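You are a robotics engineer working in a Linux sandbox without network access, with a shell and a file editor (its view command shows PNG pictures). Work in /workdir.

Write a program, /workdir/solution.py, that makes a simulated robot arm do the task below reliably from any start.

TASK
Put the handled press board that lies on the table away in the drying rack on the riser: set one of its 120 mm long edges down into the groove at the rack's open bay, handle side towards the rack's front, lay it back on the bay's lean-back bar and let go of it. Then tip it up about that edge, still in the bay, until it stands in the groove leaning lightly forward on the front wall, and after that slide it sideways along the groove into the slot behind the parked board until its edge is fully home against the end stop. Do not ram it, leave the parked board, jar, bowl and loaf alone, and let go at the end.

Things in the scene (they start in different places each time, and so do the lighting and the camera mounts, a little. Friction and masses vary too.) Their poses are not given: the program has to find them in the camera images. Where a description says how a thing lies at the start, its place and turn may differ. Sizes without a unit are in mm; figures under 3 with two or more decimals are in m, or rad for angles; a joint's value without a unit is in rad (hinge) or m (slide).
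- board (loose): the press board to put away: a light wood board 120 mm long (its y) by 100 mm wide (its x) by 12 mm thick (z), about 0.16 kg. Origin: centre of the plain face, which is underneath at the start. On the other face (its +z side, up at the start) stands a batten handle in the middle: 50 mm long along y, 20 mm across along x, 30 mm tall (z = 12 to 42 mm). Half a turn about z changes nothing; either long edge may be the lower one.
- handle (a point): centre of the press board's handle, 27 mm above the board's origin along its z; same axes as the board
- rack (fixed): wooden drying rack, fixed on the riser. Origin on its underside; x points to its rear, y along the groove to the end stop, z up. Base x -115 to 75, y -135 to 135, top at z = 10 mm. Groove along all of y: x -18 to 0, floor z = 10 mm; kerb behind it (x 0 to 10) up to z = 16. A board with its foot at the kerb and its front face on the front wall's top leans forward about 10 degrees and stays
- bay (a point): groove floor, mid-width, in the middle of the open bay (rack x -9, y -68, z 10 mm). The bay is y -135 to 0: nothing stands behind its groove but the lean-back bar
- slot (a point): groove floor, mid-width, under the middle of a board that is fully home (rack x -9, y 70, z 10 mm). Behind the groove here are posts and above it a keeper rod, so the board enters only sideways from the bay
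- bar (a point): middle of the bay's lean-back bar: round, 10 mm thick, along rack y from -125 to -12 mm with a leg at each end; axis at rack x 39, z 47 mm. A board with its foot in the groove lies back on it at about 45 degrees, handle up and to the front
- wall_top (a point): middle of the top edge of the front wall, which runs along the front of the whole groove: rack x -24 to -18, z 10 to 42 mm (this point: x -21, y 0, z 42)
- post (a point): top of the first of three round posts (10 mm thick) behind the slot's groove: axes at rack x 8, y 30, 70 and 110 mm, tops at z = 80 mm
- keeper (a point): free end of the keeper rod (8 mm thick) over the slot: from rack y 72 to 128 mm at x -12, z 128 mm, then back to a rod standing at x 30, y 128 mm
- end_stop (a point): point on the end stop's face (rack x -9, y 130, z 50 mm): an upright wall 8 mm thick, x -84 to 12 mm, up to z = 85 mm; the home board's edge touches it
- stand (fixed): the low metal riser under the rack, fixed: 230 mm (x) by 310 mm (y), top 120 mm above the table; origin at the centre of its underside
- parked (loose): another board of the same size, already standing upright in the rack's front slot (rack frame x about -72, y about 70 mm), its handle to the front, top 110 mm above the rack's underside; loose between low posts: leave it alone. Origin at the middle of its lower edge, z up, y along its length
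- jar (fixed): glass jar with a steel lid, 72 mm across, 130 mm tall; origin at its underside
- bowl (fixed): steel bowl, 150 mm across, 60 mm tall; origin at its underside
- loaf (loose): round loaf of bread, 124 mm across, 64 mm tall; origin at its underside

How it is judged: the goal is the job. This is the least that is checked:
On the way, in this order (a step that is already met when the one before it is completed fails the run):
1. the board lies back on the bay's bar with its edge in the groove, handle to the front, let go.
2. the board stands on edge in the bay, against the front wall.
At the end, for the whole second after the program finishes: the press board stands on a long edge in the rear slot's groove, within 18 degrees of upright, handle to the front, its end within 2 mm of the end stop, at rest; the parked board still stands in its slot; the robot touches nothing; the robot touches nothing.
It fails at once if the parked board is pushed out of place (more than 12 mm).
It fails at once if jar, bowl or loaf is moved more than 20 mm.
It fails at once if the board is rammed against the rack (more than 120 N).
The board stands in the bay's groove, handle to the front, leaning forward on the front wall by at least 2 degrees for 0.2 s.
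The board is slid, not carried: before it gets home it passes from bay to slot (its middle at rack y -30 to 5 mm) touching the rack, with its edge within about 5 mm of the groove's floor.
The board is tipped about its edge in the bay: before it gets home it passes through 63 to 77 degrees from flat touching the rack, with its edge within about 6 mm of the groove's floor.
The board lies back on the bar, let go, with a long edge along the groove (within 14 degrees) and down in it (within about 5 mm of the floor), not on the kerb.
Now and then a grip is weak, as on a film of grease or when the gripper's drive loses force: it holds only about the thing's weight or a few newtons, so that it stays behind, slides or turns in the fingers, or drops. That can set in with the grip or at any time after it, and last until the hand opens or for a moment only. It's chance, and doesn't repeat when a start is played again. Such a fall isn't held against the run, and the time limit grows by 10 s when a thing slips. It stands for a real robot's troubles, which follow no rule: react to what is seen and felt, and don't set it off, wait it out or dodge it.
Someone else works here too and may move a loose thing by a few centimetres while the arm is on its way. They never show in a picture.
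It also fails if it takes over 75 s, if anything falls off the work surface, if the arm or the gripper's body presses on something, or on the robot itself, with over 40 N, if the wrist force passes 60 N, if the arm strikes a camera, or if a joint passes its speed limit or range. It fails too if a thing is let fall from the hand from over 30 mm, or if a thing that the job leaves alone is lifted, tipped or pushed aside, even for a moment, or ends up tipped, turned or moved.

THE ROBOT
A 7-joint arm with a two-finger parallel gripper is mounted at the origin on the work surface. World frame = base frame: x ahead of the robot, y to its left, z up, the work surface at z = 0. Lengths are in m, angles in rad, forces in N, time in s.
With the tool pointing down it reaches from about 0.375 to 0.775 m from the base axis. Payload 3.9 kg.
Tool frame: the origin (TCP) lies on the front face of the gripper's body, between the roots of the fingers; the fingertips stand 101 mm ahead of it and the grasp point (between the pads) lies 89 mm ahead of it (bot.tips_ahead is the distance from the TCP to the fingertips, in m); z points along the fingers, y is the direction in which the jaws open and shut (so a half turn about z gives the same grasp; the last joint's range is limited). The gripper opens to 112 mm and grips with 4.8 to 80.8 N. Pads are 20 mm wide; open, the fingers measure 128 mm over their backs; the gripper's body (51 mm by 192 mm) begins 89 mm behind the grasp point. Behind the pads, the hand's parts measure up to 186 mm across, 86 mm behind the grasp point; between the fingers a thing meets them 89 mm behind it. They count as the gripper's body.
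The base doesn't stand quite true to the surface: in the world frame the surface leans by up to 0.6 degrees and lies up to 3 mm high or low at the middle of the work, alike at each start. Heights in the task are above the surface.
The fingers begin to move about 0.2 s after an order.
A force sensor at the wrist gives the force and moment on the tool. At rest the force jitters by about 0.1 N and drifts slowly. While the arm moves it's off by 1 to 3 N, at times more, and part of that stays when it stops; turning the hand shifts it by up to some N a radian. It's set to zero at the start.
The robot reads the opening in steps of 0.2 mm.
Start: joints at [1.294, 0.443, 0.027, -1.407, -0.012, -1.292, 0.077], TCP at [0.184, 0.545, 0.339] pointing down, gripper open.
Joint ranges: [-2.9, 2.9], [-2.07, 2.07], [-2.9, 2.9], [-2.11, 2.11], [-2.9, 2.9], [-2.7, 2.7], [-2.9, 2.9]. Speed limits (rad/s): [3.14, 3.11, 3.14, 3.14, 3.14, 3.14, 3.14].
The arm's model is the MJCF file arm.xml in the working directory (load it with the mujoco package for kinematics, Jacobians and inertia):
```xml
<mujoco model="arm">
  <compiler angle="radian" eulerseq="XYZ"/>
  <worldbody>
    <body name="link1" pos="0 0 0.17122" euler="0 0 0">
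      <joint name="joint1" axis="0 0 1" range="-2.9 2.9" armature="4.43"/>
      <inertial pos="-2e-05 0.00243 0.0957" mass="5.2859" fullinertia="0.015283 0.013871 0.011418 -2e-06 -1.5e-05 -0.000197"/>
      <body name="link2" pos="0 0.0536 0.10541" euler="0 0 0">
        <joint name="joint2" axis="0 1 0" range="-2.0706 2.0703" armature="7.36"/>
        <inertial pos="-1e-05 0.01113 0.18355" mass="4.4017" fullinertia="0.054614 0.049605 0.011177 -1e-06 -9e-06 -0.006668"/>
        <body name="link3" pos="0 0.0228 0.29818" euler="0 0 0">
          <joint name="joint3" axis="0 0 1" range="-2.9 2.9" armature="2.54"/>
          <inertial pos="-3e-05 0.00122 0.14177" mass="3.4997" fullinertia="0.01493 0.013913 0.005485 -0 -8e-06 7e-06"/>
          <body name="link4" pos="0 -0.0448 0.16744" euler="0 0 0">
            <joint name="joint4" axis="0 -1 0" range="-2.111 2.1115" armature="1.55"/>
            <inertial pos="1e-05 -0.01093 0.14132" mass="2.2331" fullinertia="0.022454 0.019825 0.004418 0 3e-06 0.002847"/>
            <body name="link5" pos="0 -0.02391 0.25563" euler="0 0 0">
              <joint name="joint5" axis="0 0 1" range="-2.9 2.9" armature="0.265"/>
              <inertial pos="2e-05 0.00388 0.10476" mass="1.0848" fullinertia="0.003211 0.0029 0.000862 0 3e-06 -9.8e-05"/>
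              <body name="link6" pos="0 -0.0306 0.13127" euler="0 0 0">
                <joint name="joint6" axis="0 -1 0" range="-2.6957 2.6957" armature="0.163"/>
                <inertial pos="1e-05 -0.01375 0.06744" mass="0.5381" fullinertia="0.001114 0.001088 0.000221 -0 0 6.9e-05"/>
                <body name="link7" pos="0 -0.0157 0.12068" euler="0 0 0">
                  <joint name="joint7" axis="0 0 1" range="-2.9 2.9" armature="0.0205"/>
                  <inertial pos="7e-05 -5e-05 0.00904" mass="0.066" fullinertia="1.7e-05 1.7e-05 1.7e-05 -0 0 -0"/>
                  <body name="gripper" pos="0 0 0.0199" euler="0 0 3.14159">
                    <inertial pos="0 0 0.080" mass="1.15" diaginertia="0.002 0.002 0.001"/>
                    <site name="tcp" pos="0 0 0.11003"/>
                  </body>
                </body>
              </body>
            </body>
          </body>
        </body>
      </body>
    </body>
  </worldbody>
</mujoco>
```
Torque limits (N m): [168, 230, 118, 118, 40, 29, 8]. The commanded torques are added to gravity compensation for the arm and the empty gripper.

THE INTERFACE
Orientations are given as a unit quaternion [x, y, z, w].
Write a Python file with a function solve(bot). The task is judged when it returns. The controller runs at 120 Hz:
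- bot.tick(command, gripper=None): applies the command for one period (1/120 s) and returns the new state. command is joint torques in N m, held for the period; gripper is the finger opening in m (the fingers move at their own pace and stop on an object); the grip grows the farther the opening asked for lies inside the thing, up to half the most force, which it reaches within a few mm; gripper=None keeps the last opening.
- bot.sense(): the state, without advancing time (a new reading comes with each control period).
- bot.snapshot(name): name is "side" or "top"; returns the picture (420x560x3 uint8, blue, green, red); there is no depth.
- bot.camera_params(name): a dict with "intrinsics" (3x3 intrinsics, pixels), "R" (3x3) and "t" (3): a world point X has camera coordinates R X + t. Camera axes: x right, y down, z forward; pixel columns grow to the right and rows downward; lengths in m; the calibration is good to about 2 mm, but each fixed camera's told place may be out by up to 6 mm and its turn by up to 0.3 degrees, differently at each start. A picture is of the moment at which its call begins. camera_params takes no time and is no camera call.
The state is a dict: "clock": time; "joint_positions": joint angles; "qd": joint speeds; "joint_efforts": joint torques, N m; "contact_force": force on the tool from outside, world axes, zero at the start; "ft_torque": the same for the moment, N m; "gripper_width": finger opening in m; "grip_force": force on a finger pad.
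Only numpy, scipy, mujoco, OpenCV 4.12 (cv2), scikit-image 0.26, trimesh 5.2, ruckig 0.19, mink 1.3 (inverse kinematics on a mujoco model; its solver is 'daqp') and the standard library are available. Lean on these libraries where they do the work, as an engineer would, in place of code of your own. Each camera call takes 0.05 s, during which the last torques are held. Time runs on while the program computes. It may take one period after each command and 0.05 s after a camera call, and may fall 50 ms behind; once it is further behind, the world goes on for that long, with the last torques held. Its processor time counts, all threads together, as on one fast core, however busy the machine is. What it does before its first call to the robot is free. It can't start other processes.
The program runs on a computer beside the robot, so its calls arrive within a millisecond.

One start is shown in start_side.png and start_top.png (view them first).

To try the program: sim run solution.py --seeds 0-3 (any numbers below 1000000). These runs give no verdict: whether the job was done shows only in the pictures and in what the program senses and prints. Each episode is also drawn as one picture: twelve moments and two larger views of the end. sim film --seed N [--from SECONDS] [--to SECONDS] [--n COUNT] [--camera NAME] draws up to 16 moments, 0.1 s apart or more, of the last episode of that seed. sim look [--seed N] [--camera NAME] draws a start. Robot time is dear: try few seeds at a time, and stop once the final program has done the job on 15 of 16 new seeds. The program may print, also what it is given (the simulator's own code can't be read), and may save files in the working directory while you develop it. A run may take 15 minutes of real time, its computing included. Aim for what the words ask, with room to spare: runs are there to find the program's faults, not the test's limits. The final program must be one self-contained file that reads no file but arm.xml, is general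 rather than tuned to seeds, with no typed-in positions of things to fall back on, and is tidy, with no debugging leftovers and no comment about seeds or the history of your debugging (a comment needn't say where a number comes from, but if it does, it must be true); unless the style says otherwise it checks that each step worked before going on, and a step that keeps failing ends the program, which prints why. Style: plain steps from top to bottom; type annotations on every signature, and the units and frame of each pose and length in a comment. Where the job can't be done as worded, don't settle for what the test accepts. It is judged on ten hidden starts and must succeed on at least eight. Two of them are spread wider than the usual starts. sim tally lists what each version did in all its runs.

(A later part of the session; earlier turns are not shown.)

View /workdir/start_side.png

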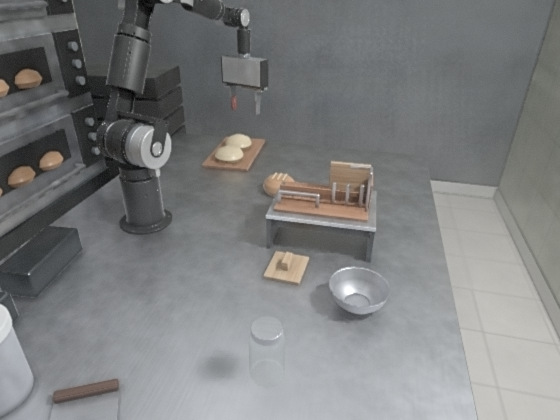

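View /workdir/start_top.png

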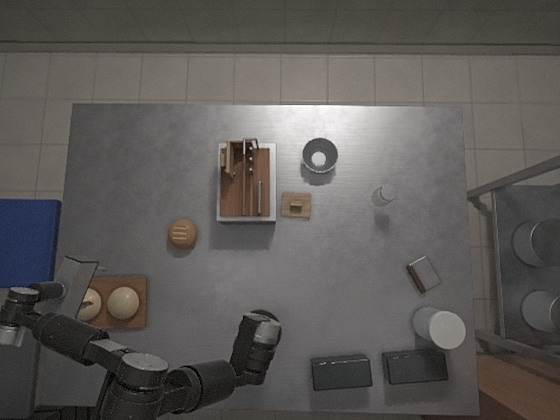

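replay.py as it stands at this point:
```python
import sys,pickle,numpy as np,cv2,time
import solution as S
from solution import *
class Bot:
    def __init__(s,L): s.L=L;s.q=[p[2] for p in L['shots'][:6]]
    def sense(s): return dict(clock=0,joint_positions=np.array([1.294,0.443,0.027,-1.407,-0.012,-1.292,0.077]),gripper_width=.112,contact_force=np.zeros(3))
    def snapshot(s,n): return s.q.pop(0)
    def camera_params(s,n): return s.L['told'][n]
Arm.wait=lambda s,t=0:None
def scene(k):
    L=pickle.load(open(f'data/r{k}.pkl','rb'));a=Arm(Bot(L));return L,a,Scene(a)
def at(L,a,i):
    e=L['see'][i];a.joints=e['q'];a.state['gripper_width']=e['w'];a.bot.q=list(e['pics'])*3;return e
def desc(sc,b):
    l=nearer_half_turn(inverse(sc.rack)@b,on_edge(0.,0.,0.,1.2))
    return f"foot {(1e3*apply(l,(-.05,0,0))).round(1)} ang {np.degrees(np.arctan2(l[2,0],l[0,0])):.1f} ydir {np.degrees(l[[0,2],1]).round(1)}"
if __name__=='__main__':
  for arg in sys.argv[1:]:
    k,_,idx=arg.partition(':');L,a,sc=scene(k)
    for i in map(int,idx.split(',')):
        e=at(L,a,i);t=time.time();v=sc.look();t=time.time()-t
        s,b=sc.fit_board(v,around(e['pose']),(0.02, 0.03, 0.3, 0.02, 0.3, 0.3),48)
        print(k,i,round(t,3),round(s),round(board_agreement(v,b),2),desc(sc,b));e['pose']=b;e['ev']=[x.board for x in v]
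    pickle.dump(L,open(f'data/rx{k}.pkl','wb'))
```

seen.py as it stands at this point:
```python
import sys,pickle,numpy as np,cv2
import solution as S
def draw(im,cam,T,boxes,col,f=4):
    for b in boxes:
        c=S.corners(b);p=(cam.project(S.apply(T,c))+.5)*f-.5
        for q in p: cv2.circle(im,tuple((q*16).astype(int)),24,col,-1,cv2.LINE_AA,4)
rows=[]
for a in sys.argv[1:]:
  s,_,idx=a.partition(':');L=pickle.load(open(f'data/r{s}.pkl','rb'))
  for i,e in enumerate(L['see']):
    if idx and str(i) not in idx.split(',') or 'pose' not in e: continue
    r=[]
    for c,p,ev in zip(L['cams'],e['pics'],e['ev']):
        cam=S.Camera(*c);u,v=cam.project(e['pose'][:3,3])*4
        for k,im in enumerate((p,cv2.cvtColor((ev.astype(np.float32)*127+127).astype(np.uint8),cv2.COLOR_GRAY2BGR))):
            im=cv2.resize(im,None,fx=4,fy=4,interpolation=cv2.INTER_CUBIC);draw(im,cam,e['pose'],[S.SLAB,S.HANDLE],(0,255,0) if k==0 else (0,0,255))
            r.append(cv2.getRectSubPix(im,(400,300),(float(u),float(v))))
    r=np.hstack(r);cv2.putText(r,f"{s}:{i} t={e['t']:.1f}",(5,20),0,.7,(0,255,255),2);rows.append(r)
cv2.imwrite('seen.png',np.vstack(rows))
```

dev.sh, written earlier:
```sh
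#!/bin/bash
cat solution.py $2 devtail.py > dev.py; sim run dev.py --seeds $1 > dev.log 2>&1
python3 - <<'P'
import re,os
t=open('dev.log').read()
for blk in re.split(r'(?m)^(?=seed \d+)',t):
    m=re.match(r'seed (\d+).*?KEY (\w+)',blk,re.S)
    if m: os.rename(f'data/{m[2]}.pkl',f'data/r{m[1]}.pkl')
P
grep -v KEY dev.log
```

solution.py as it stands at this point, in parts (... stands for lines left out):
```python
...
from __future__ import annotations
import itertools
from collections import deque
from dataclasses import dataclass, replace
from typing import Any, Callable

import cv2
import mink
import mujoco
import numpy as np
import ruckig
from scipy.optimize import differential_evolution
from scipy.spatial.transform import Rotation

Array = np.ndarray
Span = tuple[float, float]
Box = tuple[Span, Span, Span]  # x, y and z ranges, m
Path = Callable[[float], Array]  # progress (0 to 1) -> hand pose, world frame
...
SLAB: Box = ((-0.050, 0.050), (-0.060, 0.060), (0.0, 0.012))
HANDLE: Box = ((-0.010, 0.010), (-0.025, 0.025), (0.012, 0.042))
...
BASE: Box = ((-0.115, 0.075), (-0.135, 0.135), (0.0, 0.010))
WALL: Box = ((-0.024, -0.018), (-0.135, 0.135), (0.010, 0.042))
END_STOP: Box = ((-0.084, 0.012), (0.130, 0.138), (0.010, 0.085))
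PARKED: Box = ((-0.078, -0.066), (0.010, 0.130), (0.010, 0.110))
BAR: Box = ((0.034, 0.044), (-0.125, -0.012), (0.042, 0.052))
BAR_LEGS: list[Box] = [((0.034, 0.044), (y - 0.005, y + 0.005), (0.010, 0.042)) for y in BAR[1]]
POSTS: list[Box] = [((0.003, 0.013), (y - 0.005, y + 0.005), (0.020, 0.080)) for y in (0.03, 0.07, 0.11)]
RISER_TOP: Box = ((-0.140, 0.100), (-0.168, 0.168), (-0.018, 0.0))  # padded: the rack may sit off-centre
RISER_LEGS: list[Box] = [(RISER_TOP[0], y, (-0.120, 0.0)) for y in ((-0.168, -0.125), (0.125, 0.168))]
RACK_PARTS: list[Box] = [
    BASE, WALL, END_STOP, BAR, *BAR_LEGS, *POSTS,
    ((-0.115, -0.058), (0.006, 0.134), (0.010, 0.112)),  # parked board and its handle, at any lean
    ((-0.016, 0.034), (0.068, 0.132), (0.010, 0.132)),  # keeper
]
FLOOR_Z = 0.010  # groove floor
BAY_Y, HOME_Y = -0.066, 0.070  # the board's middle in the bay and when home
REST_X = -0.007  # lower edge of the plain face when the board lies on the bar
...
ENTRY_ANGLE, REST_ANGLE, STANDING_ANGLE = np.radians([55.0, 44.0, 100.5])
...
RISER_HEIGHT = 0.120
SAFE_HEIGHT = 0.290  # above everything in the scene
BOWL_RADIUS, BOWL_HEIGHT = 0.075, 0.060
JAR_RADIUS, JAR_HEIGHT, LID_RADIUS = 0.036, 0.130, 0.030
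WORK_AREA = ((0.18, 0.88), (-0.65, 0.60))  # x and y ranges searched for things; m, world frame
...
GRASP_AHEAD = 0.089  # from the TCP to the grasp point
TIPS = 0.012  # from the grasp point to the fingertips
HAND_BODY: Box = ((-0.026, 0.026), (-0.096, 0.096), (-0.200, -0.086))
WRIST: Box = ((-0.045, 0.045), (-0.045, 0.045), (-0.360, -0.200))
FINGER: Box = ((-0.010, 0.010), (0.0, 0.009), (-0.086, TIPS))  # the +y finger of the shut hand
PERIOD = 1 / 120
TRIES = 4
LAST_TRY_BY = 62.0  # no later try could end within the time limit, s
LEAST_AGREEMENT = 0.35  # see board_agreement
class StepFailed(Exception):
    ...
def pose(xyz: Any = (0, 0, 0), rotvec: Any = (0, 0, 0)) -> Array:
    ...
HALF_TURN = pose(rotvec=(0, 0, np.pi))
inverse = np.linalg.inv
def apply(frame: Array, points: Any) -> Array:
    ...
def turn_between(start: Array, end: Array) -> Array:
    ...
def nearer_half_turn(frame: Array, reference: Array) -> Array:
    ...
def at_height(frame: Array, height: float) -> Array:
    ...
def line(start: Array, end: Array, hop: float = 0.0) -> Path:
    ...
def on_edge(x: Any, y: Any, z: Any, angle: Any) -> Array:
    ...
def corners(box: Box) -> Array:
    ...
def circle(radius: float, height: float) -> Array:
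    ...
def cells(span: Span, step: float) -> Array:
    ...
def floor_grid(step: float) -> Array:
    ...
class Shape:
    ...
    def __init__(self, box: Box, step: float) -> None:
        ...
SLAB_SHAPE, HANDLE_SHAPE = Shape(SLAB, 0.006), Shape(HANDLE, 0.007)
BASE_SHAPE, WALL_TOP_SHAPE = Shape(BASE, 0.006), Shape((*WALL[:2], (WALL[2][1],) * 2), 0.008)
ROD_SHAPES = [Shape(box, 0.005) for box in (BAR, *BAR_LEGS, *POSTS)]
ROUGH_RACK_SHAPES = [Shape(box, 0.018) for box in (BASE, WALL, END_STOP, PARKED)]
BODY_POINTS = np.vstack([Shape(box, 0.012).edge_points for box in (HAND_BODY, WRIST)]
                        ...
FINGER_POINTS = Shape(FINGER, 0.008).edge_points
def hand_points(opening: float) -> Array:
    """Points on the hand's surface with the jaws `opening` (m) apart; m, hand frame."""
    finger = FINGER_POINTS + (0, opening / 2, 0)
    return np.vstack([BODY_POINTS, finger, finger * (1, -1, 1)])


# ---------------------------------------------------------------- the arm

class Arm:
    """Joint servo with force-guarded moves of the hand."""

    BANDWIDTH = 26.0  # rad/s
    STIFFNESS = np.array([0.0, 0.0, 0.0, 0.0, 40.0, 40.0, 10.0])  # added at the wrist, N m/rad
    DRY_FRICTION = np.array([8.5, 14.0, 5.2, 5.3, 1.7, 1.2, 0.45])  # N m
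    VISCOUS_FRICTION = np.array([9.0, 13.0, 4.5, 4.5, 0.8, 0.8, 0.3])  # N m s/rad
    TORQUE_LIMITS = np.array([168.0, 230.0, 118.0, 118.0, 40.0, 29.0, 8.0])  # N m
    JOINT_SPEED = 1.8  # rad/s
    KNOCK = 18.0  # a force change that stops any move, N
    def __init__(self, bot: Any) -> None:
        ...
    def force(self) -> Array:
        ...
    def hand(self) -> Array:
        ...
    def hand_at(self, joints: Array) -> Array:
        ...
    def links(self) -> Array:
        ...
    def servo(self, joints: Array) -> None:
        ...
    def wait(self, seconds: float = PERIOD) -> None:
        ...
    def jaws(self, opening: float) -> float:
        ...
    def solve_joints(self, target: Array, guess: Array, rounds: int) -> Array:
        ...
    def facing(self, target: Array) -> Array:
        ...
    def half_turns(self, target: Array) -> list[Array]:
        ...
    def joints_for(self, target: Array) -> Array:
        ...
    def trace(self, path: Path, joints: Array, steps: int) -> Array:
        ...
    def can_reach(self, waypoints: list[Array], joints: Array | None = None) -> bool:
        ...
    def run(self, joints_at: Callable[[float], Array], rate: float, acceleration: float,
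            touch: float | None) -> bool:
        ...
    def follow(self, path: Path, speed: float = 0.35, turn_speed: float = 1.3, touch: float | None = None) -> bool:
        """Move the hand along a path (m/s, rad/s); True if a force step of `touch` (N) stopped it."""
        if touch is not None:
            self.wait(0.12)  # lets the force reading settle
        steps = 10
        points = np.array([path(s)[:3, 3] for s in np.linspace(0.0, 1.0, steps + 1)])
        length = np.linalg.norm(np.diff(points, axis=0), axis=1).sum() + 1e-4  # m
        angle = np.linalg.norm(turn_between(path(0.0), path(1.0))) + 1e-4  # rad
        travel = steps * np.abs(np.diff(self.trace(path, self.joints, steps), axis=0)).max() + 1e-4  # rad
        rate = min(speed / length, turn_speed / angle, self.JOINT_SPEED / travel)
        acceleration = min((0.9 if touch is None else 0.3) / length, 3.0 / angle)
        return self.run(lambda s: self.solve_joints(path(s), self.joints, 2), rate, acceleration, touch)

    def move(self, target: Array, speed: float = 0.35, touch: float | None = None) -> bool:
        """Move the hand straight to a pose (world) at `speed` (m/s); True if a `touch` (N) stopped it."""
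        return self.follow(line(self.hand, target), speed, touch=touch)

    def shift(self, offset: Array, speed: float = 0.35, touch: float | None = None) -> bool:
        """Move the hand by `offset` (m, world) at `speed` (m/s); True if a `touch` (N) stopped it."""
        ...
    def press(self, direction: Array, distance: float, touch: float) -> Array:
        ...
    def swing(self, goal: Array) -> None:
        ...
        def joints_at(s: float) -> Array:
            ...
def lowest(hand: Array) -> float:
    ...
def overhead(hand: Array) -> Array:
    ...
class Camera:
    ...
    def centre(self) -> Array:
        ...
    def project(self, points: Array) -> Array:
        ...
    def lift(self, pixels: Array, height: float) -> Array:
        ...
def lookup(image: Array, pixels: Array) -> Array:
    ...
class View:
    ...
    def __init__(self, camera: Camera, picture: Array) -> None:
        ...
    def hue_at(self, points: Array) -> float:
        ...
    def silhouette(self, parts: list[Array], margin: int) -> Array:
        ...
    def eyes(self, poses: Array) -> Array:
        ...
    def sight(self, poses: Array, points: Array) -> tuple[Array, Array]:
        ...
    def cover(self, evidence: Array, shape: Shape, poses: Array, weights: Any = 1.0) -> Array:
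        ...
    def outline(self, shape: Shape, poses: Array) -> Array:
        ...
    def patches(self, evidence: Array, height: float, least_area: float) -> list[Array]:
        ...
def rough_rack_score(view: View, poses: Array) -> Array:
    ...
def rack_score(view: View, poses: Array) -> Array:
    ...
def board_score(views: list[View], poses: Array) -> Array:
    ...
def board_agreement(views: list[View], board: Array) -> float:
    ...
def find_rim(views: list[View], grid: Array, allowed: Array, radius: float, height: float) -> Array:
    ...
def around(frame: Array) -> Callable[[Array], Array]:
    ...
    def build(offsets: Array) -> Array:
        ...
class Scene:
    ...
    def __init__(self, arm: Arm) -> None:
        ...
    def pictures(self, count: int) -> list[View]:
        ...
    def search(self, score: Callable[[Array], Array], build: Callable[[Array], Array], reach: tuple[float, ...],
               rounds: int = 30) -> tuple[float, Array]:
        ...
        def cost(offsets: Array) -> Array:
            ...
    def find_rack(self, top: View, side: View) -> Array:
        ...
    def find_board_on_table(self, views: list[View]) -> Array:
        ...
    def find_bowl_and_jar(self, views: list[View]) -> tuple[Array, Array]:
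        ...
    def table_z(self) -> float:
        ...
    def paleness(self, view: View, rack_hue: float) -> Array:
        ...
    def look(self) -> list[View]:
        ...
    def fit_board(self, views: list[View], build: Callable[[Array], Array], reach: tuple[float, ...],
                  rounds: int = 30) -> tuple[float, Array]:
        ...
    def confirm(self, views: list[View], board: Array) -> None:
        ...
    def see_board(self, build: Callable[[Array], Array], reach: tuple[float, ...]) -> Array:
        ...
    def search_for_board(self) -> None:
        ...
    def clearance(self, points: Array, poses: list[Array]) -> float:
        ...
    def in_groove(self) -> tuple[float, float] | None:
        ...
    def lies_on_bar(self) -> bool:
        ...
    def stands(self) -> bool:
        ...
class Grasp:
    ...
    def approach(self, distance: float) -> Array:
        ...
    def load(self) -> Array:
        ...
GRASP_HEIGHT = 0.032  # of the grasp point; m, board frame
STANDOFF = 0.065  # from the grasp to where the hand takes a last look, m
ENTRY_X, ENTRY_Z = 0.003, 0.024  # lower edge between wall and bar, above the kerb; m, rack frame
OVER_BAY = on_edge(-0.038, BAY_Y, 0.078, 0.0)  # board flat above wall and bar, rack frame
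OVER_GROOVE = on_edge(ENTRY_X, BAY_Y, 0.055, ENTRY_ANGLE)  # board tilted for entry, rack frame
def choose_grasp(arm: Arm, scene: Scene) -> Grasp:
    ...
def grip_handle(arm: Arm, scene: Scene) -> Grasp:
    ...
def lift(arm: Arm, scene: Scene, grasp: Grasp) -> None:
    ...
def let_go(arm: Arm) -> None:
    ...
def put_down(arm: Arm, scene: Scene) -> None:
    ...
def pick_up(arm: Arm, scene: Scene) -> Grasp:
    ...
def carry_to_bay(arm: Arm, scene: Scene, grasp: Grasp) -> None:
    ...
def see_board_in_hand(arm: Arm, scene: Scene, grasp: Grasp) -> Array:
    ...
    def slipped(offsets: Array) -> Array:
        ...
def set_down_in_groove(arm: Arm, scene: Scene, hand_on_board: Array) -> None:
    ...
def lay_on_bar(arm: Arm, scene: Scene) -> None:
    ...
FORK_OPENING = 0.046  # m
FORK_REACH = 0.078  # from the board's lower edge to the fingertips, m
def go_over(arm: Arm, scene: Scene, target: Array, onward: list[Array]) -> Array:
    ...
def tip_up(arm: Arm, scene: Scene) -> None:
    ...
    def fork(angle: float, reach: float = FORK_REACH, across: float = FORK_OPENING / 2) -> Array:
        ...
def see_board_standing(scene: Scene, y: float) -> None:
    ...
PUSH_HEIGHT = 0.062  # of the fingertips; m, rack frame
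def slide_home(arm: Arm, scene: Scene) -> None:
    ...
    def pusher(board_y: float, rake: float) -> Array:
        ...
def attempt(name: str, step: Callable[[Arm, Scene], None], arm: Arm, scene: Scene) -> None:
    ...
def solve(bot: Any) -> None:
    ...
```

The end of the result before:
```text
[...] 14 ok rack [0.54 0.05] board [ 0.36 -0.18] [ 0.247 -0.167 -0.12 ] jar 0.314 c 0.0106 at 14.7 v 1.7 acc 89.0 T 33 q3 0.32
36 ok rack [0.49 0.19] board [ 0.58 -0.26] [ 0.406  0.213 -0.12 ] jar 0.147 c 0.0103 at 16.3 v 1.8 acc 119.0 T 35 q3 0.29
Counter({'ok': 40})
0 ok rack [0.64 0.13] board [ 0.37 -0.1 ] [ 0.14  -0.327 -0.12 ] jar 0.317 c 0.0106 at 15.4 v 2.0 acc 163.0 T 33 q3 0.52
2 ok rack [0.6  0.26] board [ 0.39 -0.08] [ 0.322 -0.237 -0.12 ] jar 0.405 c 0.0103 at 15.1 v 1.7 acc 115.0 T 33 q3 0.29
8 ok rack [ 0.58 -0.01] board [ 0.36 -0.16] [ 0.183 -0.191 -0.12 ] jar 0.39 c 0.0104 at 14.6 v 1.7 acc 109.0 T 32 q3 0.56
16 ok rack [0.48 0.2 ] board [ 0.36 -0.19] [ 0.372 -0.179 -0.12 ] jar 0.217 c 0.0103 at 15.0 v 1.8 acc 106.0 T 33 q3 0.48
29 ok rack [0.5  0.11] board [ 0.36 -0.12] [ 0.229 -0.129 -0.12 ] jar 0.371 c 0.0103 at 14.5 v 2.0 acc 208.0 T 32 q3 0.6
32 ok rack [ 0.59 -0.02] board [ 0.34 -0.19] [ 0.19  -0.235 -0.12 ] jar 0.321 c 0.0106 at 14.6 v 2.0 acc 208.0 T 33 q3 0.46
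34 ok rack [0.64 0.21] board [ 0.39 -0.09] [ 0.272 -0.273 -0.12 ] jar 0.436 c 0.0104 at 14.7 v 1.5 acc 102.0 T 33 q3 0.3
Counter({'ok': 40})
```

```bash
cd /workdir; python3 - <<'E'
s=open('solution.py').read()
a=s.index("        steps = 10\n");b=s.index("    def move(self")
s=s[:a]+'''        knots = np.linspace(0.0, 1.0, 13)
        joints_at = CubicSpline(knots, self.trace(path, self.joints, len(knots) - 1))
        length = np.linalg.norm(np.diff([path(s)[:3, 3] for s in knots], axis=0), axis=1).sum() + 1e-4  # m
        angle = np.linalg.norm(turn_between(path(0.0), path(1.0))) + 1e-4  # rad
        travel, bend = (np.abs(joints_at(knots, order)).max() + 1e-4 for order in (1, 2))  # rad
        rate = min(speed / length, turn_speed / angle, self.JOINT_SPEED / travel,
                   np.sqrt(self.JOINT_ACCELERATION / bend))
        acceleration = min((0.9 if touch is None else 0.3) / length, 3.0 / angle, self.JOINT_ACCELERATION / travel)
        return self.run(joints_at, rate, acceleration, touch)

'''+s[b:]
s=s.replace("    KNOCK = 18.0","    JOINT_ACCELERATION = 10.0  # rad/s^2\n    KNOCK = 18.0").replace("from scipy.optimize","from scipy.interpolate import CubicSpline\nfrom scipy.optimize")
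open('solution.py','w').write(s)
E
sed -i 's/acc>80/acc>25/' mc.py; for k in 1 2 3 4; do OMP_NUM_THREADS=1 python3 mc.py $k 60 > mc$k.log 2>&1 & done; wait; cat mc?.log
for m in "14 edge" "9 edge"; do set -- $m; (cat drop.py; echo "MODES=['$2']") > d.py; ./dev.sh $1 d.py; done
```

```text
Counter({'ok': 60})
Counter({'ok': 60})
Counter({'ok': 60})
Counter({'ok': 60})
seed 14: ran (58.63 s)
  peaks (forces smoothed over 0.04 s; joint_speed as a share of its limit): {'wrist_N': 12.11, 'joint_speed': 0.49}
  printed:
       rack [0.539 0.197 0.119] -82 board [ 0.387 -0.253] gap 0.14 t 2.1
       see 6.2 agree 0.98 foot [ 373.3 -220.3 -120. ] ang 0.0 ydir [-3.7  0. ] moved [-0. -1.  0.]
       grasp w 0.02 open 0.06 at 8.7 force 40
       DROP edge 11.2
    11.8 s: lay the board on the bar: the board slipped out of the hand
       see 16.1 agree 0.97 foot [  96.8  -52.7 -120. ] ang 0.0 ydir [-11.1   0. ] moved [131. 300.   0.]
       see 20.4 agree 0.97 foot [  98.5  -51.9 -120. ] ang 0.0 ydir [-10.2   0. ] moved [ 0. -2.  0.]
       grasp w 0.05 open 0.085 at 23.0 force 40
       see 27.7 agree 0.92 foot [ -4.3 -68.9  64.1] ang 50.7 ydir [-0. -0.] moved [-43. 115. 223.]
       touch 2.5 at 30.6 hand in rack [ -7.3 -63.1  74.8]
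       touch 2.5 at 31.6 hand in rack [ -5.3 -63.1  67. ]
       see 34.8 agree 0.94 foot [-11.4 -65.7  15.5] ang 42.0 ydir [-0.4  0. ] moved [  3.   2. -54.]
    34.8 s: lay the board on the bar: done
       touch 3.5 at 42.0 hand in rack [-37.9 -65.4  97.6]
       touch 3.0 at 42.8 hand in rack [-36.4 -65.4  97.6]
       touch 3.0 at 43.6 hand in rack [-36.3 -65.4  97.6]
       see 45.6 agree 0.97 foot [ -4.  -65.1  12. ] ang 98.2 ydir [0. 0.] moved [-5. 36. 13.]
    45.6 s: tip the board up: done
       touch 4.5 at 53.0 hand in rack [-14.8   3.9  73.9]
       touch 4.5 at 53.8 hand in rack [-14.8   3.1  73.9]
       see 56.9 agree 0.91 foot [-3.9 70.8 12. ] ang 98.7 ydir [0. 0.] moved [134.  20.  -0.]
    56.9 s: slide the board home: done
       groove_shift 2.0
seed 14 drawn, picture: /workdir/pics/film_39_14.png
1 run
seed 9: ran (51.5 s)
  peaks (forces smoothed over 0.04 s; joint_speed as a share of its limit): {'wrist_N': 17.39, 'joint_speed': 0.49}; upsets: ['board was moved 22 mm at 5.1 s']
  printed:
       rack [0.518 0.222 0.121] -84 board [ 0.399 -0.156] gap 0.06 t 2.1
       see 6.0 agree 0.87 foot [ 364.  -129.9 -120. ] ang 0.0 ydir [56.4  0. ] moved [-19. -12.   0.]
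    The board has been moved; following it.
       see 7.1 agree 0.86 foot [ 364.  -129.9 -120. ] ang 0.0 ydir [56.4  0. ] moved [0. 0. 0.]
       grasp w 0.02 open 0.06 at 9.6 force 40
       DROP edge 11.9
    12.5 s: lay the board on the bar: the board slipped out of the hand
       see 16.4 agree 0.93 foot [ 187.  -140.2  -59.5] ang -43.0 ydir [14.   0.3] moved [ 14. 152.  27.]
       see 20.7 agree 0.85 foot [ 187.  -140.1  -59.5] ang -43.0 ydir [14.   0.3] moved [ 0. -0. -0.]
       touch 5.0 at 22.4 hand in rack [ 244.8 -154.7  -68.1]
    22.6 s: lay the board on the bar: the hand ran into something
       see 28.1 agree 0.92 foot [ 186.7 -139.7  -59.7] ang -43.1 ydir [14.6  0.2] moved [-0.  0. -0.]
       see 32.4 agree 0.86 foot [ 186.4 -140.5  -59.6] ang -43.0 ydir [14.   0.8] moved [-0.  0.  0.]
       touch 5.0 at 34.1 hand in rack [ 244.3 -154.8  -68.4]
    34.2 s: lay the board on the bar: the hand ran into something
       see 39.8 agree 0.92 foot [ 186.2 -140.   -59.8] ang -43.1 ydir [14.1 -0. ] moved [-0.  0. -0.]
       see 44.1 agree 0.85 foot [ 186.1 -139.9  -59.8] ang -43.1 ydir [14.  0.] moved [0. 0. 0.]
       touch 5.0 at 45.8 hand in rack [ 244.1 -154.6  -68.4]
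    45.9 s: lay the board on the bar: the hand ran into something
    Stopped: could not lay the board on the bar (tries: 4).
       groove_shift 0.0
seed 9 drawn, picture: /workdir/pics/film_40_9.png
1 run
```

```bash
cd /workdir; cat > t7.py <<'E'
from replay import *
for k,i in((9,2),(14,1),(15,2),(13,2),(12,1),(12,3),(12,5)):
    L,a,sc=scene(k);e=at(L,a,i);v=sc.look();r=(0.01, 0.01, 0.2, 0.01, 0.2, 0.2)
    s0,b=sc.fit_board(v,around(e['pose']),r,40);s1,b1=sc.fit_board(v,around(b@pose((0,0,.012),(np.pi,0,0))),r,40);print(k,i,round(s1/s0,3),desc(sc,b),desc(sc,b1))
E
python3 t7.py; python3 seen.py 9:2 14:1,4 15:2 13:2
```

View /workdir/seen.png

```text
9 2 0.981 foot [ 187.  -140.2  -59.5] ang -43.0 ydir [14.   0.3] foot [ 266.5 -160.2 -117.7] ang 136.9 ydir [13.9 -0. ]
14 1 0.936 foot [  96.2  -53.4 -117. ] ang -4.0 ydir [-11.9  -1.3] foot [ 195.6  -32.1 -111.7] ang 175.2 ydir [-12.4  -1.4]
15 2 0.911 foot [-26.  -66.2  47.2] ang 6.9 ydir [ 0.1 -1.8] foot [ 72.1 -65.7  71.7] ang -173.9 ydir [ 0.1 -2.4]
13 2 0.879 foot [-42.7 -61.1  35. ] ang 8.6 ydir [-3.2 -0.8] foot [ 54.9 -55.3  62.1] ang -173.5 ydir [-3.2 -2.5]
12 1 0.946 foot [ 237.2  -27.8 -118. ] ang 2.8 ydir [4.6 0.1] foot [ 336.5  -35.9 -101.5] ang -177.5 ydir [4.6 0.1]
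12 3 0.947 foot [ 234.7  -28.8 -118.2] ang 2.2 ydir [ 4.8 -0. ] foot [ 334.2  -37.1 -101.8] ang -177.9 ydir [4.9 0.2]
12 5 0.907 foot [-27.1 -63.9  47.3] ang 4.2 ydir [ 0.1 -2. ] foot [ 72.1 -63.3  68.2] ang -176.3 ydir [-0.1 -3.6]
```

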